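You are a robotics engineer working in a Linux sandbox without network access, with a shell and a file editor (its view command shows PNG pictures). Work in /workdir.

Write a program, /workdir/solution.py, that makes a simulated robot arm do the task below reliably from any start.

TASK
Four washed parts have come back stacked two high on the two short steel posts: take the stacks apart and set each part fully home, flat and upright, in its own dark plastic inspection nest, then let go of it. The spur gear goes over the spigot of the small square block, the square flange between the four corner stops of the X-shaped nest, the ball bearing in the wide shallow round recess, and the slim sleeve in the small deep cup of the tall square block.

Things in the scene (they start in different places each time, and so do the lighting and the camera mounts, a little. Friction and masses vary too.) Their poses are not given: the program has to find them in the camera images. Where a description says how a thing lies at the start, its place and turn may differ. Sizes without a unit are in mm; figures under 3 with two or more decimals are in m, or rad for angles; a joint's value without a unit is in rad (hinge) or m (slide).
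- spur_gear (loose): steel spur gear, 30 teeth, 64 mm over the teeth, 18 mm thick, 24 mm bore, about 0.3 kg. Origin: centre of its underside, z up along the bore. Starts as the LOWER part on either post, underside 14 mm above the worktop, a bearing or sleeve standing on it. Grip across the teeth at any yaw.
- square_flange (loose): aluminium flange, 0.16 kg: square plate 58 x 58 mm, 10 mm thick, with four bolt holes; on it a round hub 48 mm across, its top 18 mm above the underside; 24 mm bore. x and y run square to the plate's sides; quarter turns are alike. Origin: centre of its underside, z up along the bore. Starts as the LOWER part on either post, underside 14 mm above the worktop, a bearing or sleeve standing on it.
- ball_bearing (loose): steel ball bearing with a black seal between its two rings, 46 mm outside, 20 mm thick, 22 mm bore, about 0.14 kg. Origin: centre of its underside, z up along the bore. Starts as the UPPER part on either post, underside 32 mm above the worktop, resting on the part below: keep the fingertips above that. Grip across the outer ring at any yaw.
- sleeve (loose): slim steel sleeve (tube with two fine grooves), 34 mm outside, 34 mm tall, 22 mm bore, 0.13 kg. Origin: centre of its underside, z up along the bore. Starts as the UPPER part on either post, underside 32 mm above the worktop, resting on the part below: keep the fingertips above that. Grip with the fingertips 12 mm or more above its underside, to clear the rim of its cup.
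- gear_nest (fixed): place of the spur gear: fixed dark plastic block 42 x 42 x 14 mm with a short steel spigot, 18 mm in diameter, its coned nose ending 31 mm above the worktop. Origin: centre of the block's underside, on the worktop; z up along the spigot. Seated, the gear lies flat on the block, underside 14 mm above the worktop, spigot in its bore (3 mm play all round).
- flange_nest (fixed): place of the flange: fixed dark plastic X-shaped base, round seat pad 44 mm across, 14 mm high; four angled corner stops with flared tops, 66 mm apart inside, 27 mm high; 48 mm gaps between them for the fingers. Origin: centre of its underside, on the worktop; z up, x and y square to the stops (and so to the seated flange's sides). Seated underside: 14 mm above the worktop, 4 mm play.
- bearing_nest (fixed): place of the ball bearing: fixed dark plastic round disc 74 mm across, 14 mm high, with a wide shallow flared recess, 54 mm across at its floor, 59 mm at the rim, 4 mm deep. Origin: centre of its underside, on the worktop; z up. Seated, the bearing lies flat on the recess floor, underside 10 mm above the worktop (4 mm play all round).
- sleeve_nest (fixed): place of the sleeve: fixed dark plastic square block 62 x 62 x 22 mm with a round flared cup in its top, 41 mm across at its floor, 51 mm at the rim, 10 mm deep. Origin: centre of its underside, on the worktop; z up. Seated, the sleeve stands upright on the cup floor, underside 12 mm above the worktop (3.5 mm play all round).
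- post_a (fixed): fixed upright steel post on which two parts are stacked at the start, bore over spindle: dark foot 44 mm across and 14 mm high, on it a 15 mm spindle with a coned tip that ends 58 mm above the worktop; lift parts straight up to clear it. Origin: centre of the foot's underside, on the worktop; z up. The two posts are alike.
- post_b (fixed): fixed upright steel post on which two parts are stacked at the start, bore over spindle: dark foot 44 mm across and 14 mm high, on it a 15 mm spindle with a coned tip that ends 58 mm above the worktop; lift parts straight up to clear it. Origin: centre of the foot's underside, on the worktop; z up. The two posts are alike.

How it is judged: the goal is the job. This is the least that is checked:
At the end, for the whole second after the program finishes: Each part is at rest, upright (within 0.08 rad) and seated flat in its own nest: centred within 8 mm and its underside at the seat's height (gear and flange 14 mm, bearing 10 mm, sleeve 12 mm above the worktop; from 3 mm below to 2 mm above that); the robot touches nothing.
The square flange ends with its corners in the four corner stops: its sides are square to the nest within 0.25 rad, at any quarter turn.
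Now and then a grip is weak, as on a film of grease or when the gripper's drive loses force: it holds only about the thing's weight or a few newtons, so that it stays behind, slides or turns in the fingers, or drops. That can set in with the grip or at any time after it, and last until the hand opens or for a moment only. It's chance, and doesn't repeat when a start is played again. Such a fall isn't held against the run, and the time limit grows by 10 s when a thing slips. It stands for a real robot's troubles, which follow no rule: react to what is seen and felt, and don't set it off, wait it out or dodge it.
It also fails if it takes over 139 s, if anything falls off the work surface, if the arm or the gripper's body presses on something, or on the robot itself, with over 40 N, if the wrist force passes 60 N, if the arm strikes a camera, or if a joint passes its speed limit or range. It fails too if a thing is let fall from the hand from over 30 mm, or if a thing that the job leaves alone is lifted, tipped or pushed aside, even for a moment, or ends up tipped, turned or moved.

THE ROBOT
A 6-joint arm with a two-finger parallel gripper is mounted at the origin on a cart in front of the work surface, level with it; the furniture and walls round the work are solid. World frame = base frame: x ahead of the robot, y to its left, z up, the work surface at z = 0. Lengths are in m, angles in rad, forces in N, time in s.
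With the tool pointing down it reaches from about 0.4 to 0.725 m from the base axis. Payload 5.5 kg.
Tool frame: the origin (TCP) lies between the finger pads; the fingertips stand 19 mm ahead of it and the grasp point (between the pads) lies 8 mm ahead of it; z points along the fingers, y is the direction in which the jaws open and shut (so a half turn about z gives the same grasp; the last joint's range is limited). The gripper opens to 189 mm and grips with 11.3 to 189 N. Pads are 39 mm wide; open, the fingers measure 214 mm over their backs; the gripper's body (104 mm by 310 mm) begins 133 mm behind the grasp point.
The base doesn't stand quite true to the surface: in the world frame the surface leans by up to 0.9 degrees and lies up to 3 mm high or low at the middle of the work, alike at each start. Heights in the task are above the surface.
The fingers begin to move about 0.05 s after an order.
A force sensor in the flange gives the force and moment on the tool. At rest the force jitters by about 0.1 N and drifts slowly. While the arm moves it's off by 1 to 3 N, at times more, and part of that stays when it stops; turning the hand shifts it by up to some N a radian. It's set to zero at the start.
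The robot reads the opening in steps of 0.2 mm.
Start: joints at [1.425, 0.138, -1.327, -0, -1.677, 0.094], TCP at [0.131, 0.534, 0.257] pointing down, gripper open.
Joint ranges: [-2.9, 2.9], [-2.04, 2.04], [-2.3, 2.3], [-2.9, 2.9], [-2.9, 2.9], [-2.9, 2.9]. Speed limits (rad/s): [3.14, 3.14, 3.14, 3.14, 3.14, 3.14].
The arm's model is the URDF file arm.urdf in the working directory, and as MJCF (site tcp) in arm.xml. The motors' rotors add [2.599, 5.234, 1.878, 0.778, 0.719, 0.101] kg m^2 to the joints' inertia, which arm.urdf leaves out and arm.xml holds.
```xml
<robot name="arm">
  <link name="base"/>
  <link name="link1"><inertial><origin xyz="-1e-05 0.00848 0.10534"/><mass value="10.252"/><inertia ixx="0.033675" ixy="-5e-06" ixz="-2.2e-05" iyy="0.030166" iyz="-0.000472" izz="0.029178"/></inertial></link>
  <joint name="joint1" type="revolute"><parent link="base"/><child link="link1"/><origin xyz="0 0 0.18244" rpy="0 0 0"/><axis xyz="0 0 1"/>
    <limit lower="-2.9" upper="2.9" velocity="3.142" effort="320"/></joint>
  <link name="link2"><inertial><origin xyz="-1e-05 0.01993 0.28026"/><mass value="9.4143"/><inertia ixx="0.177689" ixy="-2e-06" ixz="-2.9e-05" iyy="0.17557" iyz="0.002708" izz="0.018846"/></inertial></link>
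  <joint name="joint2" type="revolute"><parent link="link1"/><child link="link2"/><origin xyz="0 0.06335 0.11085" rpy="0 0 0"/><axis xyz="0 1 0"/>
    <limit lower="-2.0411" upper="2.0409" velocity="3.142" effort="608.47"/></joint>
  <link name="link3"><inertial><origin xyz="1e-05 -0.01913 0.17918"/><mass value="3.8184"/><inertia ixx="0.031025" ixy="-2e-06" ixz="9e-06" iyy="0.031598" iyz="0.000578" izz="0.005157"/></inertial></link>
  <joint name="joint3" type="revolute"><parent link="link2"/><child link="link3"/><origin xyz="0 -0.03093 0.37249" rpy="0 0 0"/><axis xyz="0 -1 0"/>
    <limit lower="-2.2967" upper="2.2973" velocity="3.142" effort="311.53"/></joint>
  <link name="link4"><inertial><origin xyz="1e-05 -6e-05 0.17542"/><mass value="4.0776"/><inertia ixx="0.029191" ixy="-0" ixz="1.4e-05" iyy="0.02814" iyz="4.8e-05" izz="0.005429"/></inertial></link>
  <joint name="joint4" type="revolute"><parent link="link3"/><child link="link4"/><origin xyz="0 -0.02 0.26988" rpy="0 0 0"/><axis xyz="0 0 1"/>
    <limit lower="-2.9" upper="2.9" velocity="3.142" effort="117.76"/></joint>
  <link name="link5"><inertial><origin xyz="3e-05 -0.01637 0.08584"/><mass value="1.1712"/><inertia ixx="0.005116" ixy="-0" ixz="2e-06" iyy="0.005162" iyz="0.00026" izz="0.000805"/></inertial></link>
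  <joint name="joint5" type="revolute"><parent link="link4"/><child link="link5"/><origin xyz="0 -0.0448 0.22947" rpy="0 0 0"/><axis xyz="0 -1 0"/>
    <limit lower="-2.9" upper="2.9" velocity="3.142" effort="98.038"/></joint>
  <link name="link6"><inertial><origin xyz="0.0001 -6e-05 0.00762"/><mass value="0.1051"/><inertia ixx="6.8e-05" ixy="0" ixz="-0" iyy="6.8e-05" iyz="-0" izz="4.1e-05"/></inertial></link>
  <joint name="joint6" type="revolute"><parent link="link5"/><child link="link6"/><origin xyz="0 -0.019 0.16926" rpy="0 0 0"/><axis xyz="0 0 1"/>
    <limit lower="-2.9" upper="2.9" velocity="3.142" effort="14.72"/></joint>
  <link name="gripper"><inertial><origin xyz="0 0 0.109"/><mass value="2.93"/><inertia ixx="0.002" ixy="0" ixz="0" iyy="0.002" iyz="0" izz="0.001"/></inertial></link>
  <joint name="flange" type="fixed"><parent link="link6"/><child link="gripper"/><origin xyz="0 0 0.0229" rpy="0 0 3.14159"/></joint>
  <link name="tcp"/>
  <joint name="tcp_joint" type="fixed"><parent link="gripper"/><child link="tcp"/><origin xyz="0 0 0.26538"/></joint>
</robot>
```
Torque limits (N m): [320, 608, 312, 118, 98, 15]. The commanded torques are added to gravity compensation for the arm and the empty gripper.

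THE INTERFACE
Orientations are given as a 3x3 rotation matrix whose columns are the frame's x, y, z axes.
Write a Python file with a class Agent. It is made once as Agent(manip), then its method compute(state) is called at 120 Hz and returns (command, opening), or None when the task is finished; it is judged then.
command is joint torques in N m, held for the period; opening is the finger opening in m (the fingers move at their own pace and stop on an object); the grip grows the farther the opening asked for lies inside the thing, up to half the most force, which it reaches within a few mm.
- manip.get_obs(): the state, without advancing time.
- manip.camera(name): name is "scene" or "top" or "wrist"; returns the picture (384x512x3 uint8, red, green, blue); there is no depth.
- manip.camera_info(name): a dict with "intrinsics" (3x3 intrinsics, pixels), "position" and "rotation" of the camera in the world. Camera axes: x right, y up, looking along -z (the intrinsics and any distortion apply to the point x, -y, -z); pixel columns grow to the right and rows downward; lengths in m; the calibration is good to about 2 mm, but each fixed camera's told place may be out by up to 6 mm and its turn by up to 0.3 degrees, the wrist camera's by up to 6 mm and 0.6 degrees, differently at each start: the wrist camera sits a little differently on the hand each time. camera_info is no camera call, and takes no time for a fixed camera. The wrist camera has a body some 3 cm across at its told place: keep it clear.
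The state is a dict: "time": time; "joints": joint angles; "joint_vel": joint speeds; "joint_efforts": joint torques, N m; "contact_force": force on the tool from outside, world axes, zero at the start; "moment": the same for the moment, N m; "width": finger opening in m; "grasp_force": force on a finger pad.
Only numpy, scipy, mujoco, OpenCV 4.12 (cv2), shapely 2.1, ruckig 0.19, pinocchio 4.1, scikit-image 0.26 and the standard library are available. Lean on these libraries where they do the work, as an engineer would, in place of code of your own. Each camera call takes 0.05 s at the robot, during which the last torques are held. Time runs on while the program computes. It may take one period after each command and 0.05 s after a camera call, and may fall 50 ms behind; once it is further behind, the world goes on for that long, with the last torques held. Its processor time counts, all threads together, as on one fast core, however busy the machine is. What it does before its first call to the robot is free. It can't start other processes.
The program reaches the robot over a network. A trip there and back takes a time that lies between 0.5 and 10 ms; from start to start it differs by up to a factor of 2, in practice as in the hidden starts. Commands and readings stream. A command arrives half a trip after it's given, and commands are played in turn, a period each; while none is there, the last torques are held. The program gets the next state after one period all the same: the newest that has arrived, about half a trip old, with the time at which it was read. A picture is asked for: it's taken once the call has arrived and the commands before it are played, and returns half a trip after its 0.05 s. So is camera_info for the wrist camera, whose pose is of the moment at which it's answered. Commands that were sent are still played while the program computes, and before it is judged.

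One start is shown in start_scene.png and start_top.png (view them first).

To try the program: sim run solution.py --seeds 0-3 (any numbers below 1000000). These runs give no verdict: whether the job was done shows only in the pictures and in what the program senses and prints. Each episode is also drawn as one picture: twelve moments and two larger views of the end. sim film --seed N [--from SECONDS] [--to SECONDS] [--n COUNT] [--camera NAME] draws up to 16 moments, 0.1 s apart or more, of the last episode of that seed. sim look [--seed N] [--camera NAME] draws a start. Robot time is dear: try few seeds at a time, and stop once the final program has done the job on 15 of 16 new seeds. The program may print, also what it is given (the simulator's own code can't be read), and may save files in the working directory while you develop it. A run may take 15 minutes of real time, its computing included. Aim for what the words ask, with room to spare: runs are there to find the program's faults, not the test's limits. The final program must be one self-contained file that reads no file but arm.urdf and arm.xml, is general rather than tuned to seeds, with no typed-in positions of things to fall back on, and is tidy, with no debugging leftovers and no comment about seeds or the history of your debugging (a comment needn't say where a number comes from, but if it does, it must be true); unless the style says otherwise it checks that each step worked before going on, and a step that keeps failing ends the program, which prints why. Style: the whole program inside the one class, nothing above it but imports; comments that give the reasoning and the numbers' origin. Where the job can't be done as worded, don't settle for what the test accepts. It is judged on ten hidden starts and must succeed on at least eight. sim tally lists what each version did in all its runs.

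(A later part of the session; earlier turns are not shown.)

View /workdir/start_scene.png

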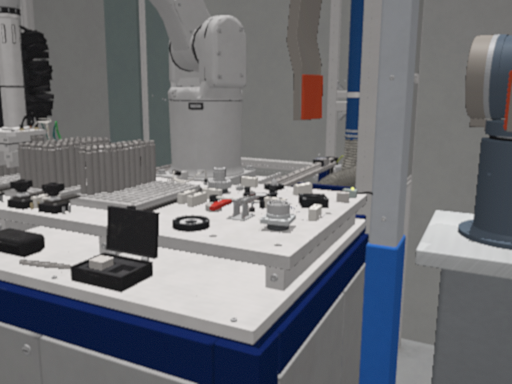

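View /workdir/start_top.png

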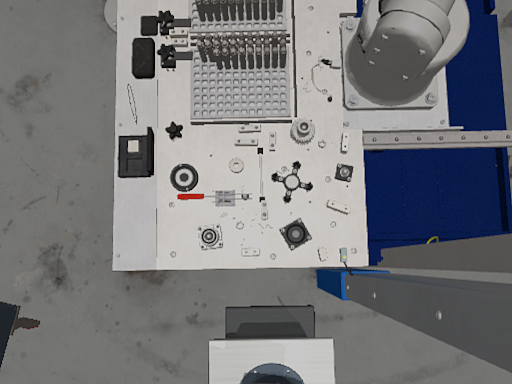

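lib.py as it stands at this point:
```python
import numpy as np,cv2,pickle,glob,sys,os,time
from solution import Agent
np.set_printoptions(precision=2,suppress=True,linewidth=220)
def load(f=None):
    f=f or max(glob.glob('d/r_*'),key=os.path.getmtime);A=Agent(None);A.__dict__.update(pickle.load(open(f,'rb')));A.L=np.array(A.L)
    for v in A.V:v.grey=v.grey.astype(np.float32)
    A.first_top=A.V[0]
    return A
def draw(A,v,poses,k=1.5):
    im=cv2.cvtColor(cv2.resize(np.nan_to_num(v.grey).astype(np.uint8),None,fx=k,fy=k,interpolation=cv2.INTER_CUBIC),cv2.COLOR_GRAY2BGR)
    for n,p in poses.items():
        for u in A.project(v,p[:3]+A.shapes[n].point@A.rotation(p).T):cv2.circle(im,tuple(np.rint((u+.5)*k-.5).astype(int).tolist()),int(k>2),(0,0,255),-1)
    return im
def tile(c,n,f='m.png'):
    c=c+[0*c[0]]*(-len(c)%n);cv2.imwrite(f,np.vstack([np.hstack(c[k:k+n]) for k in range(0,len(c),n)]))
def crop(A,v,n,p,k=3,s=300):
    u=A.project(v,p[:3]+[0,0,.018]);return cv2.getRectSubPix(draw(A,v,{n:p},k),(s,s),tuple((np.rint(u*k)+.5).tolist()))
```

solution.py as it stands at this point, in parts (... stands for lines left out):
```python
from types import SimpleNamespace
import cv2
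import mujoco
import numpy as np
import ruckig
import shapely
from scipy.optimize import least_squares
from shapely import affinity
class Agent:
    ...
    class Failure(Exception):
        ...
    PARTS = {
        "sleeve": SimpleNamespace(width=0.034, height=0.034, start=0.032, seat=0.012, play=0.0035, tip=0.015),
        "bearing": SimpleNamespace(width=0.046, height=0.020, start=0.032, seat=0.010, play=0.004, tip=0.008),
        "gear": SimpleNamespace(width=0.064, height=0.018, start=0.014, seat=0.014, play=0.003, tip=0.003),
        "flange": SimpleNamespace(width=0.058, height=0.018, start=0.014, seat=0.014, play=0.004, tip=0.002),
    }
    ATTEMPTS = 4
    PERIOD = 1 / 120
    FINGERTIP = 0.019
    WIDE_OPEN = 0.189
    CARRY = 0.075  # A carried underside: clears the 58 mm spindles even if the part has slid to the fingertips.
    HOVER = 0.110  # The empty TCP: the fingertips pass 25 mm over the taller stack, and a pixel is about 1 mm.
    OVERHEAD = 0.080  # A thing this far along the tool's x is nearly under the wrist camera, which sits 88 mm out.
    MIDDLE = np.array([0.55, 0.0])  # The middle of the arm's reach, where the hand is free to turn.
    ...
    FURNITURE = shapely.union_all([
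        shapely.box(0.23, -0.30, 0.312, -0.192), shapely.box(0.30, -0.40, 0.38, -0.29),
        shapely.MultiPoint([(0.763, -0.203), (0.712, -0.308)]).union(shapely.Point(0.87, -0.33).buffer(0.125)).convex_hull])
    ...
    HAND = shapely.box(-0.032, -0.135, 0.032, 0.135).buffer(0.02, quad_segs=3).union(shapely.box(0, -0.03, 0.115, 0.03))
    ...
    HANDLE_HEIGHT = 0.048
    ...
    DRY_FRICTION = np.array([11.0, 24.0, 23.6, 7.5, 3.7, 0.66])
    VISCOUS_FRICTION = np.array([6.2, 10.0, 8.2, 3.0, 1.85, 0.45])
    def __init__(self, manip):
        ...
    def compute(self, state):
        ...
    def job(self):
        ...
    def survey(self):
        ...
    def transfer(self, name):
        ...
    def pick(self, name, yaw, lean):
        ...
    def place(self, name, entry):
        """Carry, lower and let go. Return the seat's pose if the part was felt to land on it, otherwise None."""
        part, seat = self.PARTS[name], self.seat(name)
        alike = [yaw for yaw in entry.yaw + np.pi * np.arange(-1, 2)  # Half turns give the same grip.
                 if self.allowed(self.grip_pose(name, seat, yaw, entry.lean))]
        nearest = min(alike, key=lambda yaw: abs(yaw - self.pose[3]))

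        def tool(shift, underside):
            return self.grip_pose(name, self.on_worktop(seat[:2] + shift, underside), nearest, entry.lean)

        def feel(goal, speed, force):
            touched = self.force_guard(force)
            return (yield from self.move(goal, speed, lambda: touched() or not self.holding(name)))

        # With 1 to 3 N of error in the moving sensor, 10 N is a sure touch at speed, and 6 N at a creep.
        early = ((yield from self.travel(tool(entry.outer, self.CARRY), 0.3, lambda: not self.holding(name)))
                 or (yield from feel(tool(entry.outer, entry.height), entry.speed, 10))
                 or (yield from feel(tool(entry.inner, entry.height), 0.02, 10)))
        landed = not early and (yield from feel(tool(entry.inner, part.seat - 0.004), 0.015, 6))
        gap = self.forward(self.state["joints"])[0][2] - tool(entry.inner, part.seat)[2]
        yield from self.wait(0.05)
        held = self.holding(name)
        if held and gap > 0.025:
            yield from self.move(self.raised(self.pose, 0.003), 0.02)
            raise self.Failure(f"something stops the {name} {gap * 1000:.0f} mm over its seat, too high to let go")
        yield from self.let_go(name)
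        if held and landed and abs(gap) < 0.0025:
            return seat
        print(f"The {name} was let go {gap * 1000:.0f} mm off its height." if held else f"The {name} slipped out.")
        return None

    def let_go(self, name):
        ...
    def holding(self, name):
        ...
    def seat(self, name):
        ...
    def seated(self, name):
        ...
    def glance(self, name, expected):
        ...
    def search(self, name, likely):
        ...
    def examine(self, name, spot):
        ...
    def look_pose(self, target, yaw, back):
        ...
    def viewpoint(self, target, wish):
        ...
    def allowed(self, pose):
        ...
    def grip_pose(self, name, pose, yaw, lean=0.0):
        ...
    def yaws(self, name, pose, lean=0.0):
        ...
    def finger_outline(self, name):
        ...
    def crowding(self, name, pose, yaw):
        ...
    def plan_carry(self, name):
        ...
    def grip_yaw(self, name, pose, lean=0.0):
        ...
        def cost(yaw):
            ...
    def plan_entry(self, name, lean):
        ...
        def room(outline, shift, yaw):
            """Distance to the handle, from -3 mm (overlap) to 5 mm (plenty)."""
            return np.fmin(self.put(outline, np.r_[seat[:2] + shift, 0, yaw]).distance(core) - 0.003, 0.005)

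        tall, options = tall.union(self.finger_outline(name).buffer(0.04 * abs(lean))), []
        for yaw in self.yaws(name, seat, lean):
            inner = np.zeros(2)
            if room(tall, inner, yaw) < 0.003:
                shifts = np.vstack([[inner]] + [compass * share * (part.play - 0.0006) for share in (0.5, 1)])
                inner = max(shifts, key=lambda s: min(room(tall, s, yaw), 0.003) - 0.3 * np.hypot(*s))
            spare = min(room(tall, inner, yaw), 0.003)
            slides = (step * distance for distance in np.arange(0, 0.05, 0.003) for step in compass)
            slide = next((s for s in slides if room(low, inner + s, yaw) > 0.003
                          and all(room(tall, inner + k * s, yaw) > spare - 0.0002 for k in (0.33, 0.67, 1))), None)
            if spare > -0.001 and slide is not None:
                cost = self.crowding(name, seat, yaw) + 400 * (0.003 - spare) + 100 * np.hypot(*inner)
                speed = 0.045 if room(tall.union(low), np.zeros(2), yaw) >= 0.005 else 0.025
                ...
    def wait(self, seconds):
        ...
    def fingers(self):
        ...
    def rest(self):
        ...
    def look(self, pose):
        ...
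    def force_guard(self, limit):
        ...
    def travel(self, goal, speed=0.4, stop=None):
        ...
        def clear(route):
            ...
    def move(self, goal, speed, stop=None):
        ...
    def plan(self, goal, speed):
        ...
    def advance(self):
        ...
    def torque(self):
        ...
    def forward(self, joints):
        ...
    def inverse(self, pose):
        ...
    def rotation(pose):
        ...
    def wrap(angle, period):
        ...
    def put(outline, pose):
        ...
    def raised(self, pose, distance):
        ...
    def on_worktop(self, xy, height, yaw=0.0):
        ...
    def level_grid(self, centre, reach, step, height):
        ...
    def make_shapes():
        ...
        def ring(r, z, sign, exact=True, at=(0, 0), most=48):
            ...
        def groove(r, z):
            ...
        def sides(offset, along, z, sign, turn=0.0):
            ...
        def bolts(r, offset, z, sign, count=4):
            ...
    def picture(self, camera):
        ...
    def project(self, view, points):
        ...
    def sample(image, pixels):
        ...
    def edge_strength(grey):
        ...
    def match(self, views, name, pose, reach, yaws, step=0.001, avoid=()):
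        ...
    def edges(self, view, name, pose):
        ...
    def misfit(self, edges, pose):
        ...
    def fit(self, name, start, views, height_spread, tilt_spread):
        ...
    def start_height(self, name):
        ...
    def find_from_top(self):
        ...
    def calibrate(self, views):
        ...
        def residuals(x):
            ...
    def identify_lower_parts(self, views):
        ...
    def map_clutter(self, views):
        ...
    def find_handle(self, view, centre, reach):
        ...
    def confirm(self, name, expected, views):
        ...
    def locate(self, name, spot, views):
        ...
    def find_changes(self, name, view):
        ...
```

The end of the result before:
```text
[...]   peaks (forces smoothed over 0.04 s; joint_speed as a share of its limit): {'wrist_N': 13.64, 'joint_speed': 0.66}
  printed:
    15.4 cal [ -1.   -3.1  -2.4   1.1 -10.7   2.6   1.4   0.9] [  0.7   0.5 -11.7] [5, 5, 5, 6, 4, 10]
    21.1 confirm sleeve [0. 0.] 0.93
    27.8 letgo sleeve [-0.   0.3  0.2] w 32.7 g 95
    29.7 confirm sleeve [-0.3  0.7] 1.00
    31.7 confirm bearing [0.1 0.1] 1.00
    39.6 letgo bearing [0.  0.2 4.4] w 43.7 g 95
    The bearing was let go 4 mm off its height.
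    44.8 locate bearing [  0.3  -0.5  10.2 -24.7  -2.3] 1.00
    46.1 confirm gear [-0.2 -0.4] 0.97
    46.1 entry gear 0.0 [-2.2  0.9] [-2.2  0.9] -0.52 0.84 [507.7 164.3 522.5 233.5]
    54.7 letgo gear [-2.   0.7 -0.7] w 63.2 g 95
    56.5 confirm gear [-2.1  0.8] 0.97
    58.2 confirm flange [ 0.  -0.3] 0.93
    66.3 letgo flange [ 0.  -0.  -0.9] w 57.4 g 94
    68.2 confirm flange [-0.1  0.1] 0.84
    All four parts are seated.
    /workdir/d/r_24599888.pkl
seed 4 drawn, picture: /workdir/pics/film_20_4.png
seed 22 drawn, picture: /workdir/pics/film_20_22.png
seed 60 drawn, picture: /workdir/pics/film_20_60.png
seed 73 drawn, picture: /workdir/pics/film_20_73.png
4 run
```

```bash
cd /workdir; cat > ends.py <<'E'
from lib import *
C=[]
for s in sys.argv[1:]:
    f=max(glob.glob(f'pics/film_*_{s}.png'),key=os.path.getmtime);c=cv2.imread(f)[675:];cv2.putText(c,s,(100,30),0,1,(0,0,255),2);C.append(cv2.resize(c,None,fx=.8,fy=.8,interpolation=cv2.INTER_AREA))
tile(C,2)
E
python3 ends.py 4 22 60 73; python3 -c "
from lib import *
A=load('d/r_24599888.pkl');L=A.L
for r in L[(L[:,0]>34)&(L[:,0]<39.8)][::16]:print('%.2f'%r[0],r[7:10]*1e3,r[10:13],r[13:15]*[1e3,1])
A=load('d/r_25005908.pkl');L=A.L
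for r in L[(L[:,0]>56.9)&(L[:,0]<57.1)]:print('%.2f'%r[0],r[7:10]*1e3,r[10:13],r[13:15]*[1e3,1])
"
```

View /workdir/m.png

```text
34.01 [ 582.76 -179.51   62.07] [-5.58  5.46 -3.83] [44.05 94.5 ]
34.14 [ 582.58 -179.5    71.89] [-5.31  5.52 -1.12] [44.05 94.5 ]
34.27 [ 582.7  -179.55   85.84] [-4.94  4.25 -2.07] [44.05 94.5 ]
34.41 [ 582.73 -179.72   99.26] [-6.26  5.78  0.36] [44.05 94.5 ]
34.54 [ 582.72 -179.73  104.53] [-5.84  5.84 -0.72] [44.05 94.49]
34.67 [ 582.85 -179.73  104.97] [-5.4   3.33 -0.76] [44.05 94.5 ]
34.81 [ 579.98 -168.02  105.44] [-5.4   0.33 -1.65] [43.89 98.52]
34.94 [ 574.32 -135.08  105.13] [-4.81  5.2   0.09] [43.73 94.5 ]
35.08 [567.21 -94.83 104.93] [-5.23  4.61 -1.95] [43.73 94.5 ]
35.21 [559.95 -54.69 104.82] [-4.86  4.22 -0.78] [43.73 94.5 ]
35.34 [553.47 -19.11 104.78] [-4.64  8.46 -1.42] [43.73 94.5 ]
35.48 [550.14  -1.9  104.76] [-5.06  9.33 -0.92] [43.73 94.5 ]
35.61 [549.83   0.14 104.77] [-4.68  5.91 -1.08] [43.73 94.5 ]
35.74 [549.83   0.12 104.77] [-5.3   5.02 -0.89] [43.73 94.5 ]
35.88 [549.84   0.13 104.77] [-5.58  4.46 -1.15] [43.73 94.49]
36.01 [550.28   0.17 104.77] [-5.72  7.65 -0.94] [43.73 94.48]
36.14 [550.1    0.15 104.46] [-5.9   7.45 -1.3 ] [43.73 94.49]
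36.27 [550.09   0.15 104.44] [-4.78  6.98 -0.56] [43.73 94.5 ]
36.41 [550.08   0.15 104.43] [-4.87  7.16 -1.  ] [43.73 94.5 ]
36.54 [553.95  -3.33 102.94] [-8.95 11.01 -1.13] [43.73 94.5 ]
36.67 [579.45 -23.51 103.14] [-8.03 11.54 -2.81] [43.73 94.5 ]
36.81 [617.76 -55.85 103.69] [-5.51  8.65 -0.95] [43.73 94.5 ]
36.94 [656.79 -88.58 103.98] [-1.7   7.26  0.87] [43.73 94.5 ]
37.08 [ 684.04 -111.28  104.17] [-1.43  6.03 -1.1 ] [43.73 94.5 ]
37.21 [ 691.7  -117.7   104.24] [-3.97  6.79 -0.89] [43.73 94.5 ]
37.34 [ 691.82 -117.74  104.11] [-4.47  8.08  0.91] [43.73 94.5 ]
37.48 [ 691.99 -117.75   98.99] [-5.29  7.48 -0.71] [43.73 94.5 ]
37.61 [ 691.98 -117.74   92.77] [-4.31  8.12 -0.94] [43.73 94.5 ]
37.74 [ 691.94 -117.73   86.6 ] [-4.73  7.67 -0.82] [43.73 94.5 ]
37.88 [ 691.92 -117.72   80.53] [-4.74  7.02 -0.68] [43.73 94.5 ]
38.01 [ 691.91 -117.71   74.5 ] [-5.3   7.71 -1.27] [43.73 94.5 ]
38.14 [ 691.91 -117.7    68.48] [-5.32  7.53 -0.99] [43.73 94.5 ]
38.27 [ 691.92 -117.69   62.49] [-3.9   7.54 -0.37] [43.73 94.5 ]
38.41 [ 691.96 -117.7    59.31] [-4.6   7.31  0.79] [43.73 94.5 ]
38.54 [ 691.89 -117.69   58.69] [-5.28  7.28 -0.19] [43.73 94.5 ]
38.67 [ 691.87 -117.83   56.42] [-5.03  7.8  -0.46] [43.73 94.5 ]
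38.81 [ 691.88 -117.83   54.45] [-5.09  7.23 -0.41] [43.73 94.5 ]
38.94 [ 691.89 -117.82   52.48] [-4.88  7.63 -0.57] [43.73 94.5 ]
39.08 [ 691.89 -117.82   50.49] [-4.4   7.5  -0.82] [43.73 94.5 ]
39.21 [ 691.9  -117.81   48.5 ] [-5.18  8.   -1.72] [43.73 94.5 ]
39.34 [ 691.9  -117.81   46.5 ] [-5.06  7.68 -1.42] [43.73 94.5 ]
39.48 [ 691.89 -117.81   44.49] [-4.84  7.42 -0.65] [43.73 94.5 ]
39.61 [ 691.93 -117.81   43.49] [-4.79  9.49 10.95] [43.73 94.5 ]
39.74 [ 691.91 -117.87   43.46] [-4.    7.39  2.06] [50.66  0.  ]
56.91 [ 447.27 -121.11   37.06] [ 0.72 -0.16 -1.55] [57.58 94.5 ]
56.92 [ 447.27 -121.11   36.93] [ 0.84 -0.42 -1.45] [57.58 94.5 ]
56.92 [ 447.27 -121.1    36.81] [ 0.88 -0.46 -1.71] [57.58 94.5 ]
56.93 [ 447.27 -121.1    36.68] [ 1.04 -0.52 -1.65] [57.58 94.5 ]
56.94 [ 447.27 -121.1    36.56] [ 0.85 -0.24 -1.65] [57.58 94.5 ]
56.95 [ 447.27 -121.1    36.43] [ 0.91 -0.   -1.78] [57.58 94.5 ]
56.96 [ 447.27 -121.1    36.31] [ 0.75  0.17 -1.7 ] [57.58 94.5 ]
56.97 [ 447.27 -121.1    36.18] [ 1.02 -0.24 -1.85] [57.58 94.5 ]
56.98 [ 447.27 -121.1    36.06] [ 0.77 -0.01 -1.66] [57.58 94.5 ]
56.98 [ 447.27 -121.11   35.99] [-2.08  2.93 22.57] [57.58 94.57]
56.99 [ 447.3  -121.11   35.98] [-4.44  2.52 21.92] [57.58 94.47]
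57.00 [ 447.3  -121.11   35.98] [-3.9   1.47 23.3 ] [57.58 94.5 ]
57.01 [ 447.3 -121.1   36. ] [-2.33 -0.89 15.37] [57.58 94.49]
57.02 [ 447.31 -121.08   36.02] [ 1.36 -1.79  3.77] [57.58 94.5 ]
57.02 [ 447.3  -121.06   36.02] [1.25 0.38 6.42] [57.58 94.51]
57.03 [ 447.31 -121.06   36.02] [ 1.71 -0.88  7.2 ] [57.58 94.5 ]
57.04 [ 447.3  -121.06   36.02] [ 1.32 -0.86  5.87] [57.58 94.5 ]
57.05 [ 447.3  -121.06   36.02] [ 1.37 -1.05  6.38] [57.58 94.5 ]
57.06 [ 447.3  -121.06   36.02] [ 1.68 -0.69  6.68] [57.58 94.5 ]
57.07 [ 447.3  -121.06   36.02] [ 1.47 -1.01  6.  ] [57.58 94.5 ]
57.08 [ 447.31 -121.06   36.02] [ 1.6  -0.83  6.53] [57.58 94.5 ]
57.08 [ 447.3  -121.06   36.02] [ 1.36 -1.03  6.59] [57.58 94.5 ]
57.09 [ 447.3  -121.06   36.02] [ 1.3  -0.72  6.46] [57.58 94.5 ]
```

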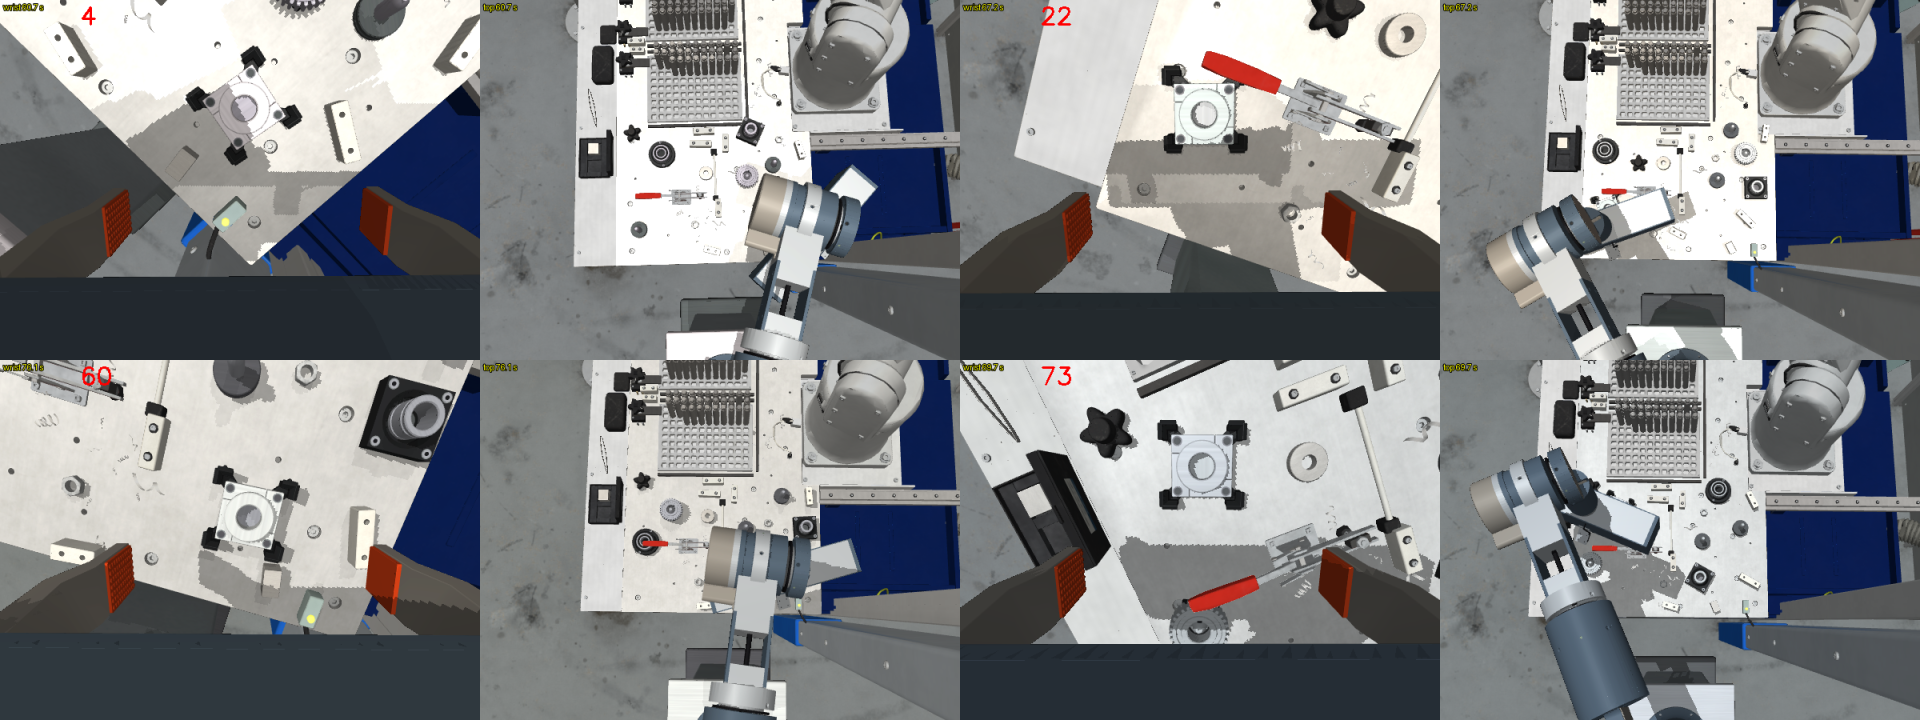

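```bash
cd /workdir; sed -i 's/speed=0.045/speed=0.04/g; s/speed = 0.045 if/speed = 0.04 if/; s/- 0.004), 0.015, 6/- 0.004), 0.012, 6/' solution.py; cat > inj.py <<'E'

B2=Agent
class Agent(B2):
    done=()
    def place(s,n,e):
        k=int(s.V[0].grey.sum());rng=np.random.default_rng(k+len(n))
        if n in s.done or n not in WHICH: return (yield from super().place(n,e))
        s.done+=(n,);mode=rng.integers(3)
        if mode==0:
            d=cv2.blur(s.clutter,(45,45));g=s.level_grid(s.MIDDLE,.4,.002,0);d[(abs(g[...,0]-.54)>.12)|(abs(g[...,1])>.2)]=9;xy=g[np.unravel_index(d.argmin(),d.shape)][:2]
        else:
            c=s.seat(n)[:2];v=s.MIDDLE-c;xy=c+v/np.linalg.norm(v)*dict(sleeve=(.012,.015),bearing=(.012,.04),gear=(.014,.03),flange=(.012,.022))[n][mode-1]
        p=s.on_worktop(xy,0,s.pose[3]);y=s.grip_yaw(n,p)
        yield from s.travel(s.grip_pose(n,s.raised(p,.075),y))
        yield from s.move(s.grip_pose(n,s.raised(p,.005),y),.025,s.force_guard(6))
        s.say('INJECT',n,mode,xy*1e3,s.pose[2]*1e3-19-s.PARTS[n].tip*1e3)
        yield from s.let_go(n)
        if mode==0: yield from s.travel(np.r_[.55,-np.sign(xy[1])*.03,s.pose[2:]])
        return None
E
cat > gi.sh <<'E'
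(cat solution.py tail.py; echo "WHICH='$2'"; cat inj.py) > devi.py; sim run devi.py --seeds $1
E
sh gi.sh 6,7 "sleeve gear"; sh gi.sh 9,10 "bearing flange"
```

```text
seed 6: stopped at 86.21 s: the program stopped with an error, or used up its computing time (86.21 s, 5.67 s of it while the program computed)
  peaks (forces smoothed over 0.04 s; joint_speed as a share of its limit): {'wrist_N': 14.49, 'joint_speed': 0.65}
  printed:
    Traceback (most recent call last):
      File "/workdir/devi.py", line 803, in compute
        if r is None:s.dump()
                     ~~~~~~^^
      File "/workdir/devi.py", line 799, in dump
        pickle.dump({k:getattr(s,k,None) for k in 'V L LOC P0 P1 NS poses camera_fix plane clutter posts handle pose'.split()},open(f,'wb'))
        ~~~~~~~~~~~^^^^^^^^^^^^^^^^^^^^^^^^^^^^^^^^^^^^^^^^^^^^^^^^^^^^^^^^^^^^^^^^^^^^^^^^^^^^^^^^^^^^^^^^^^^^^^^^^^^^^^^^^^^^^^^^^^^^^^^^^
    OSError: [Errno 27] File too large
    15.6 cal [-2.5  0.1 -3.2  4.8 -2.2 -2.3  7.   2.5] [  0.7   1.  -12.9] [6, 5, 9, 3, 4, 5]
    21.6 confirm sleeve [ 0.3 -0. ] 0.93
    27.7 INJECT sleeve 1 [431.3 183.7] 23.519444784787247
    27.7 letgo sleeve [ 6.5 -9.6 13.8] w 32.7 g 95
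    32.8 locate sleeve [ -4.    6.9  10.7  -2.6 -10.7] 0.99
    34.4 confirm bearing [-0.  0.] 1.00
    41.7 letgo bearing [0.  0.  0.1] w 44.4 g 95
    43.6 confirm bearing [-0.1  0.3] 1.00
    44.5 confirm gear [ 0.1 -0.3] 0.97
    51.5 INJECT gear 1 [576.1 156.4] 28.802873850856585
    51.5 letgo gear [ -2.4 -13.1  16.6] w 63.2 g 95
    56.6 locate gear None
    63.7 locate gear [ 9.  10.5 -0.2  0.  -0. ] 0.77
    The fingers did not get hold of the gear.
    66.4 letgo gear [ -1.6 -69.   22.3] w 73.9 g 1
    71.3 locate gear [ 0.1 -0.8 -0.1  0.  -0. ] 0.73
    The fingers did not get hold of the gear.
    73.8 letgo gear [ -1.6 -68.7  22.4] w 73.9 g 1
    78.8 locate gear [ 0.  -0.7 -0.1  0.  -0. ] 0.73
    The fingers did not get hold of the gear.
    81.2 letgo gear [ -1.7 -68.7  22.4] w 73.9 g 1
    86.2 locate gear [ 0.1 -0.8 -0.2  0.  -0. ] 0.73
    Stopped: the gear is not seated after 4 attempts.
    /workdir/d/r_22712538.pkl
seed 7: stopped at 106.78 s: the program stopped with an error, or used up its computing time (106.78 s, 5.55 s of it while the program computed)
  peaks (forces smoothed over 0.04 s; joint_speed as a share of its limit): {'wrist_N': 11.06, 'joint_speed': 0.68}
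  printed:
    Traceback (most recent call last):
      File "/workdir/devi.py", line 803, in compute
        if r is None:s.dump()
                     ~~~~~~^^
      File "/workdir/devi.py", line 799, in dump
        pickle.dump({k:getattr(s,k,None) for k in 'V L LOC P0 P1 NS poses camera_fix plane clutter posts handle pose'.split()},open(f,'wb'))
        ~~~~~~~~~~~^^^^^^^^^^^^^^^^^^^^^^^^^^^^^^^^^^^^^^^^^^^^^^^^^^^^^^^^^^^^^^^^^^^^^^^^^^^^^^^^^^^^^^^^^^^^^^^^^^^^^^^^^^^^^^^^^^^^^^^^^
    OSError: [Errno 27] File too large
    15.6 cal [ 1.7 -1.4 -2.4  8.6  3.1 -4.8  0.8  0. ] [  0.5   3.5 -13.6] [6, 5, 4, 3, 11, 3]
    19.6 confirm sleeve [-0.   0.1] 0.90
    26.4 INJECT sleeve 0 [436. 198.] 2.401716593815344
    26.4 letgo sleeve [-187.    25.2   -7.9] w 32.0 g 94
    32.7 locate sleeve None
    41.0 locate sleeve [ 1.7 -1.6  0.   0.  -0. ] 0.59
    49.6 letgo sleeve [-0.   0.2 -0.6] w 33.0 g 95
    51.5 confirm sleeve [-0.   0.1] 0.99
    52.9 confirm bearing [-0.  0.] 1.00
    60.6 letgo bearing [ 0.1  0.2 -0.9] w 44.2 g 95
    62.4 confirm bearing [0.  0.2] 1.00
    63.8 confirm gear [-0.1 -0.3] 0.98
    71.1 INJECT gear 2 [558.  -33.2] 30.39874082419024
    71.1 letgo gear [-7.  29.7 15.3] w 63.5 g 95
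    76.2 locate gear None
    84.0 locate gear [ 5.5  1.8 -0.   0.  -0. ] 0.47
    92.9 letgo gear [ 0.1 -0.1  0.1] w 62.0 g 95
    94.7 confirm gear [ 0.  -0.3] 0.87
    95.8 confirm flange [ 1.  -0.2] 0.88
    104.6 letgo flange [ 0.  -0.1 -0.2] w 57.4 g 95
    106.7 confirm flange [ 0.1 -0.2] 0.81
    All four parts are seated.
    /workdir/d/r_21969486.pkl
seed 6 drawn, picture: /workdir/pics/film_22_6.png
seed 7 drawn, picture: /workdir/pics/film_22_7.png
2 run
seed 9: stopped at 121.88 s: the program stopped with an error, or used up its computing time (121.88 s, 16.62 s of it while the program computed)
  peaks (forces smoothed over 0.04 s; joint_speed as a share of its limit): {'wrist_N': 11.98, 'joint_speed': 0.67}
  printed:
    Traceback (most recent call last):
      File "/workdir/devi.py", line 803, in compute
        if r is None:s.dump()
                     ~~~~~~^^
      File "/workdir/devi.py", line 799, in dump
        pickle.dump({k:getattr(s,k,None) for k in 'V L LOC P0 P1 NS poses camera_fix plane clutter posts handle pose'.split()},open(f,'wb'))
        ~~~~~~~~~~~^^^^^^^^^^^^^^^^^^^^^^^^^^^^^^^^^^^^^^^^^^^^^^^^^^^^^^^^^^^^^^^^^^^^^^^^^^^^^^^^^^^^^^^^^^^^^^^^^^^^^^^^^^^^^^^^^^^^^^^^^
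    OSError: [Errno 27] File too large
    15.6 cal [-2.7  0.7 -2.1 -5.8  1.6  1.   1.3 -0.6] [  1.4   3.4 -14.1] [6, 5, 10, 6, 5, 2]
    20.2 confirm sleeve [-0.1  0.1] 0.95
    28.7 letgo sleeve [ 0.  -0.2 -0.4] w 32.0 g 95
    30.5 confirm sleeve [ 0.2 -0.2] 1.00
    31.6 confirm bearing [ 0. -0.] 1.00
    39.2 INJECT bearing 0 [658. 134.] 4.918068462627637
    39.2 letgo bearing [-40.4 242.   -8.4] w 44.1 g 94
    45.4 locate bearing None
    52.8 locate bearing [ 6.5  3.1 -0.7  0.  -0. ] 0.84
    62.0 letgo bearing [ 0.  -0.2 -0.6] w 44.1 g 95
    66.0 confirm bearing [ 0.1 -0.3] 1.00
    67.3 confirm gear [-0.1 -0.2] 0.97
    75.5 letgo gear [-0.1  0.2 -0.7] w 63.2 g 95
    77.3 confirm gear [-0.2  0.2] 0.95
    78.4 confirm flange [-0.2  0.7] 0.89
    86.4 INJECT flange 0 [658. 134.] 4.918698158071681
    86.4 letgo flange [ 96.  218.7 -11.6] w 57.4 g 94
    92.5 locate flange None
    104.8 locate flange [19.9  3.2  0.  -0.  -0.1] 0.82
    120.0 letgo flange [0.  0.1 0.6] w 57.4 g 95
    121.8 confirm flange [ 0.1 -0.1] 0.87
    All four parts are seated.
    /workdir/d/r_24385792.pkl
seed 10: stopped at 122.05 s: the program stopped with an error, or used up its computing time (122.05 s, 19.48 s of it while the program computed)
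  peaks (forces smoothed over 0.04 s; joint_speed as a share of its limit): {'wrist_N': 32.36, 'joint_speed': 0.67}
  printed:
    15.3 cal [ 2.5  2.6  1.3 -0.3 -4.8 -3.2 -0.5 -2. ] [ -0.4  -1.2 -17.3] [6, 2, 6, 8, 6, 3]
    19.2 confirm sleeve [-0.1 -0.1] 0.92
    27.5 letgo sleeve [ 0.   0.2 -0.8] w 32.5 g 95
    29.4 confirm sleeve [1.2 0.6] 0.99
    30.9 confirm bearing [0.1 0. ] 0.99
    37.6 INJECT bearing 0 [460. 196.] 1.3060380431468737
    37.6 letgo bearing [-227.4  305.8   -9.9] w 44.2 g 94
    43.8 locate bearing None
    51.1 locate bearing [-0.9  0.7 -0.  -0.  -0. ] 0.70
    60.6 letgo bearing [ 0.   0.1 -0.5] w 44.2 g 95
    64.6 confirm bearing [0.2 0.1] 1.00
    66.1 confirm gear [ 0.1 -0.3] 0.83
    74.8 letgo gear [ 0.1  0.2 -0.8] w 62.7 g 94
    76.6 confirm gear [0.1 0.2] 0.93
    78.3 confirm flange [-0.1  0.7] 0.87
    86.3 INJECT flange 1 [447.4 -81.6] 27.011861433484917
    86.3 letgo flange [ 9.5  8.1 12.1] w 57.6 g 103
    86.4 KNOCK [ -0.7 -19.3  18.9] [447.5 -80.8  48.   38.2 -17.3   1.2]
    86.4 KNOCK [ -0.2 -19.2  19.3] [447.5 -80.8  48.   38.2 -17.3   1.2]
    86.4 KNOCK [  1.1 -20.7  19.1] [447.5 -80.8  48.   38.2 -17.3   1.2]
    86.5 KNOCK [  0.7 -20.8  16.1] [447.5 -80.8  48.   38.2 -17.3   1.2]
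    86.8 KNOCK [ -0.7  17.7 -19.2] [447.5 -80.8  49.   38.2 -17.3   1.2]
    86.8 KNOCK [ -0.4  20.1 -20.7] [447.5 -80.8  49.3  38.2 -17.3   1.2]
    86.8 KNOCK [ -1.1  20.1 -21. ] [447.5 -80.8  49.7  38.2 -17.3   1.2]
    86.8 KNOCK [ -1.   18.6 -21.8] [447.5 -80.8  50.1  38.2 -17.3   1.2]
    86.8 KNOCK [ -0.7  19.2 -22.9] [447.5 -80.8  50.6  38.2 -17.3   1.2]
    86.8 KNOCK [ -0.2  20.7 -23.3] [447.5 -80.8  51.2  38.2 -17.3   1.2]
    86.8 KNOCK [ -0.2  20.5 -23.5] [447.5 -80.8  51.8  38.2 -17.3   1.2]
    86.8 KNOCK [ -0.1  19.7 -23.6] [447.5 -80.8  52.5  38.2 -17.3   1.2]
    86.8 KNOCK [ -0.1  19.6 -23.2] [447.5 -80.8  53.3  38.2 -17.3   1.2]
    86.8 KNOCK [ -0.5  19.9 -24. ] [447.5 -80.8  54.2  38.2 -17.3   1.2]
    86.8 KNOCK [ -0.5  20.1 -24.5] [447.5 -80.8  55.1  38.2 -17.3   1.2]
    86.8 KNOCK [ -1.5  19.6 -23.7] [447.5 -80.8  56.2  38.2 -17.3   1.2]
    86.9 KNOCK [ -1.4  19.4 -23.6] [447.5 -80.8  57.3  38.2 -17.3   1.2]
    86.9 KNOCK [  0.2  19.7 -22.5] [447.5 -80.8  58.4  38.2 -17.3   1.2]
    86.9 KNOCK [  2.3  17.6 -20.1] [447.5 -80.8  59.7  38.2 -17.3   1.2]
    89.7 locate flange [-2.5 -0.7 14.   0.  -0. ] 0.85
    96.6 KNOCK [-5.   1.3 29.3] [ 445.   -80.9   48.2 -127.6  -17.3    1.2]
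    96.6 KNOCK [-7.6  1.5 38.7] [ 445.   -80.9   47.9 -127.6  -17.3    1.2]
    96.6 KNOCK [-8.8  2.  40.5] [ 445.   -80.9   47.6 -127.6  -17.3    1.2]
    96.7 KNOCK [-9.6  1.6 40.2] [ 445.   -80.9   47.5 -127.6  -17.3    1.2]
    96.7 KNOCK [-6.1  1.5 37.5] [ 445.   -81.    47.4 -127.6  -17.3    1.2]
    96.7 KNOCK [-2.7  1.  32. ] [ 445.   -81.    47.4 -127.6  -17.3    1.2]
    96.7 KNOCK [-6.4  1.3 33.9] [ 445.   -81.    47.4 -127.6  -17.3    1.2]
    96.7 KNOCK [-1.5  1.2 33.6] [ 445.   -81.    47.4 -127.6  -17.3    1.2]
    96.7 KNOCK [-2.2 -0.3 33.3] [ 445.   -81.    47.4 -127.6  -17.3    1.2]
    96.7 KNOCK [-4.   0.1 32.6] [ 445.   -81.    47.4 -127.6  -17.3    1.2]
    96.7 KNOCK [-2.9  0.5 33.4] [ 445.   -81.    47.4 -127.6  -17.3    1.2]
    96.7 KNOCK [-3.5  1.5 33.3] [ 445.   -81.    47.4 -127.6  -17.3    1.2]
    96.7 KNOCK [-3.7  1.1 33. ] [ 445.   -81.    47.5 -127.6  -17.3    1.2]
    96.7 KNOCK [-4.4 -0.1 29. ] [ 445.   -80.9   47.5 -127.6  -17.3    1.2]
    96.8 KNOCK [  4.5  -0.8 -25.5] [ 445.   -80.9   48.3 -127.6  -17.3    1.2]
    96.8 KNOCK [  7.9  -1.2 -36.7] [ 445.   -80.9   48.5 -127.6  -17.3    1.2]
    96.8 KNOCK [  8.6  -1.6 -39.4] [ 445.   -80.9   48.8 -127.6  -17.3    1.2]
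    96.8 KNOCK [  9.8  -1.4 -39.5] [ 445.   -80.9   49.  -127.6  -17.3    1.2]
    96.8 KNOCK [  6.3  -1.2 -38. ] [ 445.   -80.9   49.2 -127.6  -17.3    1.2]
    96.8 KNOCK [  2.6  -0.9 -33.1] [ 445.   -80.9   49.4 -127.6  -17.3    1.2]
    96.8 KNOCK [  6.2  -1.4 -33.9] [ 445.   -80.9   49.6 -127.6  -17.3    1.2]
    96.8 KNOCK [  1.6  -1.  -33.9] [ 445.   -80.9   49.8 -127.6  -17.3    1.2]
    96.8 KNOCK [  2.2  -1.  -33. ] [ 445.   -80.9   50.  -127.6  -17.3    1.2]
    96.9 KNOCK [  3.8  -1.3 -32.3] [ 445.   -80.9   50.1 -127.6  -17.3    1.2]
    96.9 KNOCK [  2.2  -1.3 -32.7] [ 445.   -80.9   50.2 -127.6  -17.3    1.2]
    96.9 KNOCK [  2.8  -1.4 -32.6] [ 445.   -80.9   50.3 -127.6  -17.3    1.2]
    96.9 KNOCK [  3.2  -1.5 -32.6] [ 445.   -80.9   50.3 -127.6  -17.3    1.2]
    96.9 KNOCK [  4.4  -1.  -30.7] [ 445.   -80.9   50.4 -127.6  -17.3    1.2]
    96.9 KNOCK [  4.1  -1.1 -25.3] [ 445.   -80.9   50.4 -127.6  -17.3    1.2]
    The fingers did not get hold of the flange.
    96.9 letgo flange [ 6.9  8.  13. ] w 68.0 g 0
    100.2 locate flange [-0.  -0.6 14.   0.  -0. ] 0.85
    107.6 KNOCK [-4.1  1.8 28.9] [ 445.   -80.9   48.2 -128.   -17.3    1.2]
    107.6 KNOCK [-7.   1.8 38.2] [ 445.   -80.9   47.9 -128.   -17.3    1.2]
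    107.6 KNOCK [-8.   2.9 39.7] [ 445.   -80.9   47.6 -128.   -17.3    1.2]
    107.6 KNOCK [-9.3  2.7 39.8] [ 445.   -80.9   47.5 -128.   -17.3    1.2]
    107.6 KNOCK [-5.9  2.6 37.5] [ 445.   -80.9   47.4 -128.   -17.3    1.2]
    107.6 KNOCK [-2.   0.8 33.1] [ 445.   -80.9   47.4 -128.   -17.3    1.2]
    107.6 KNOCK [-5.7  1.6 33.6] [ 445.   -80.9   47.4 -128.   -17.3    1.2]
    107.6 KNOCK [-1.   2.5 34.1] [ 445.   -80.9   47.4 -128.   -17.3    1.2]
    107.6 KNOCK [-1.8  3.6 32.9] [ 445.   -80.9   47.4 -128.   -17.3    1.2]
    107.6 KNOCK [-3.8  4.1 32.1] [ 445.   -80.9   47.4 -128.   -17.3    1.2]
    107.7 KNOCK [-1.7  3.2 32.9] [ 445.   -80.9   47.4 -128.   -17.3    1.2]
    107.7 KNOCK [-1.9  2.  33.3] [ 445.   -80.9   47.4 -128.   -17.3    1.2]
    107.7 KNOCK [-3.1  2.  32.6] [ 445.   -80.9   47.5 -128.   -17.3    1.2]
    107.7 KNOCK [-4.3  2.  29.1] [ 445.   -80.9   47.5 -128.   -17.3    1.2]
    107.7 KNOCK [  3.9  -0.7 -25.4] [ 445.   -80.9   48.3 -128.   -17.3    1.2]
    107.7 KNOCK [  7.7  -1.  -36.6] [ 445.   -80.9   48.5 -128.   -17.3    1.2]
    107.7 KNOCK [  8.5  -2.7 -39.5] [ 445.   -80.9   48.8 -128.   -17.3    1.2]
    107.8 KNOCK [  9.7  -2.8 -39.4] [ 445.   -80.9   49.  -128.   -17.3    1.2]
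    107.8 KNOCK [  5.9  -2.8 -37.7] [ 445.   -80.9   49.2 -128.   -17.3    1.2]
    107.8 KNOCK [  1.9  -2.3 -33.3] [ 445.   -80.9   49.4 -128.   -17.3    1.2]
    107.8 KNOCK [  5.5  -2.6 -33.4] [ 445.   -80.9   49.6 -128.   -17.3    1.2]
    107.8 KNOCK [  0.9  -2.3 -33.6] [ 445.   -80.9   49.8 -128.   -17.3    1.2]
    107.8 KNOCK [  2.5  -2.9 -32.9] [ 445.   -80.9   50.  -128.   -17.3    1.2]
    107.8 KNOCK [  3.9  -2.6 -32.5] [ 445.   -80.9   50.1 -128.   -17.3    1.2]
    107.8 KNOCK [  2.5  -2.4 -32.9] [ 445.   -80.9   50.2 -128.   -17.3    1.2]
    107.8 KNOCK [  2.4  -2.5 -33.3] [ 445.   -80.9   50.3 -128.   -17.3    1.2]
    107.8 KNOCK [  3.4  -2.4 -32.9] [ 445.   -80.9   50.4 -128.   -17.3    1.2]
    107.8 KNOCK [  4.3  -1.9 -30.4] [ 445.   -80.9   50.4 -128.   -17.3    1.2]
    107.8 KNOCK [  4.2  -2.3 -24.9] [ 445.   -80.9   50.4 -128.   -17.3    1.2]
    The fingers did not get hold of the flange.
    107.9 letgo flange [ 6.9  8.1 13. ] w 68.0 g 0
    111.2 locate flange [-0.  -0.6 14.   0.  -0. ] 0.85
    118.4 KNOCK [-4.5  1.5 28.1] [ 445.1  -80.9   48.2 -128.6  -17.3    1.2]
    118.4 KNOCK [-7.5  2.2 38.2] [ 445.1  -80.9   47.9 -128.6  -17.3    1.2]
    118.4 KNOCK [-8.5  2.7 39.7] [ 445.1  -80.9   47.6 -128.6  -17.3    1.2]
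    118.4 KNOCK [-9.3  3.5 39.2] [ 445.1  -80.9   47.5 -128.6  -17.3    1.2]
    118.4 KNOCK [-5.8  3.6 37.2] [ 445.1  -80.9   47.4 -128.6  -17.3    1.2]
    118.4 KNOCK [-2.5  1.9 33.3] [ 445.1  -80.9   47.4 -128.6  -17.3    1.2]
    118.4 KNOCK [-6.1  2.2 33.7] [ 445.1  -80.9   47.4 -128.6  -17.3    1.2]
    118.4 KNOCK [-2.1  2.9 33.9] [ 445.1  -80.9   47.4 -128.6  -17.3    1.2]
    118.5 KNOCK [-2.3  3.6 33.2] [ 445.1  -80.9   47.4 -128.6  -17.3    1.2]
    118.5 KNOCK [-3.8  3.3 32.5] [ 445.1  -80.9   47.4 -128.6  -17.3    1.2]
    118.5 KNOCK [-3.2  3.2 34.1] [ 445.1  -80.9   47.4 -128.6  -17.3    1.2]
    118.5 KNOCK [-2.3  1.7 34.3] [ 445.1  -80.9   47.4 -128.6  -17.3    1.2]
    118.5 KNOCK [-3.2  1.6 33.7] [ 445.1  -80.9   47.5 -128.6  -17.3    1.2]
    118.5 KNOCK [-3.6  1.8 30.2] [ 445.1  -80.9   47.5 -128.6  -17.3    1.2]
    118.5 KNOCK [  7.5  -1.  -36.3] [ 445.1  -80.9   48.5 -128.6  -17.3    1.2]
    118.6 KNOCK [  8.3  -1.8 -39.1] [ 445.1  -80.9   48.8 -128.6  -17.3    1.2]
    118.6 KNOCK [  9.4  -2.3 -39.5] [ 445.1  -80.9   49.  -128.6  -17.3    1.2]
    118.6 KNOCK [  6.   -2.8 -38. ] [ 445.1  -80.9   49.2 -128.6  -17.3    1.2]
    118.6 KNOCK [  2.6  -2.6 -33.5] [ 445.1  -80.9   49.4 -128.6  -17.3    1.2]
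    118.6 KNOCK [  6.3  -2.7 -33.6] [ 445.1  -80.9   49.6 -128.6  -17.3    1.2]
    118.6 KNOCKTraceback (most recent call last):
      File "/workdir/devi.py", line 803, in compute
        if r is None:s.dump()
                     ~~~~~~^^
      File "/workdir/devi.py", line 799, in dump
        pickle.dump({k:getattr(s,k,None) for k in 'V L LOC P0 P1 NS poses camera_fix plane clutter posts handle pose'.split()},open(f,'wb'))
        ~~~~~~~~~~~^^^^^^^^^^^^^^^^^^^^^^^^^^^^^^^^^^^^^^^^^^^^^^^^^^^^^^^^^^^^^^^^^^^^^^^^^^^^^^^^^^^^^^^^^^^^^^^^^^^^^^^^^^^^^^^^^^^^^^^^^
    OSError: [Errno 27] File too large
     [  1.7  -2.4 -34.1] [ 445.1  -80.9   49.8 -128.6  -17.3    1.2]
    118.6 KNOCK [  2.3  -2.5 -33.3] [ 445.1  -80.9   50.  -128.6  -17.3    1.2]
    118.6 KNOCK [  3.7  -2.5 -32.3] [ 445.1  -80.9   50.1 -128.6  -17.3    1.2]
    118.6 KNOCK [  2.7  -2.5 -33. ] [ 445.1  -80.9   50.2 -128.6  -17.3    1.2]
    118.6 KNOCK [  2.3  -2.3 -32.7] [ 445.1  -80.9   50.3 -128.6  -17.3    1.2]
    118.6 KNOCK [  3.4  -2.3 -32.9] [ 445.1  -80.9   50.4 -128.6  -17.3    1.2]
    118.7 KNOCK [  4.2  -2.1 -30.6] [ 445.1  -80.9   50.4 -128.6  -17.3    1.2]
    118.7 KNOCK [  4.5  -1.9 -24.9] [ 445.1  -80.9   50.4 -128.6  -17.3    1.2]
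    The fingers did not get hold of the flange.
    118.7 letgo flange [ 6.9  8.1 13. ] w 68.0 g 0
    122.0 locate flange [-0.  -0.6 14.   0.  -0. ] 0.85
    Stopped: the flange is not seated after 4 attempts.
    /workdir/d/r_25810740.pkl
seed 9 drawn, picture: /workdir/pics/film_24_9.png
seed 10 drawn, picture: /workdir/pics/film_24_10.png
2 run
```

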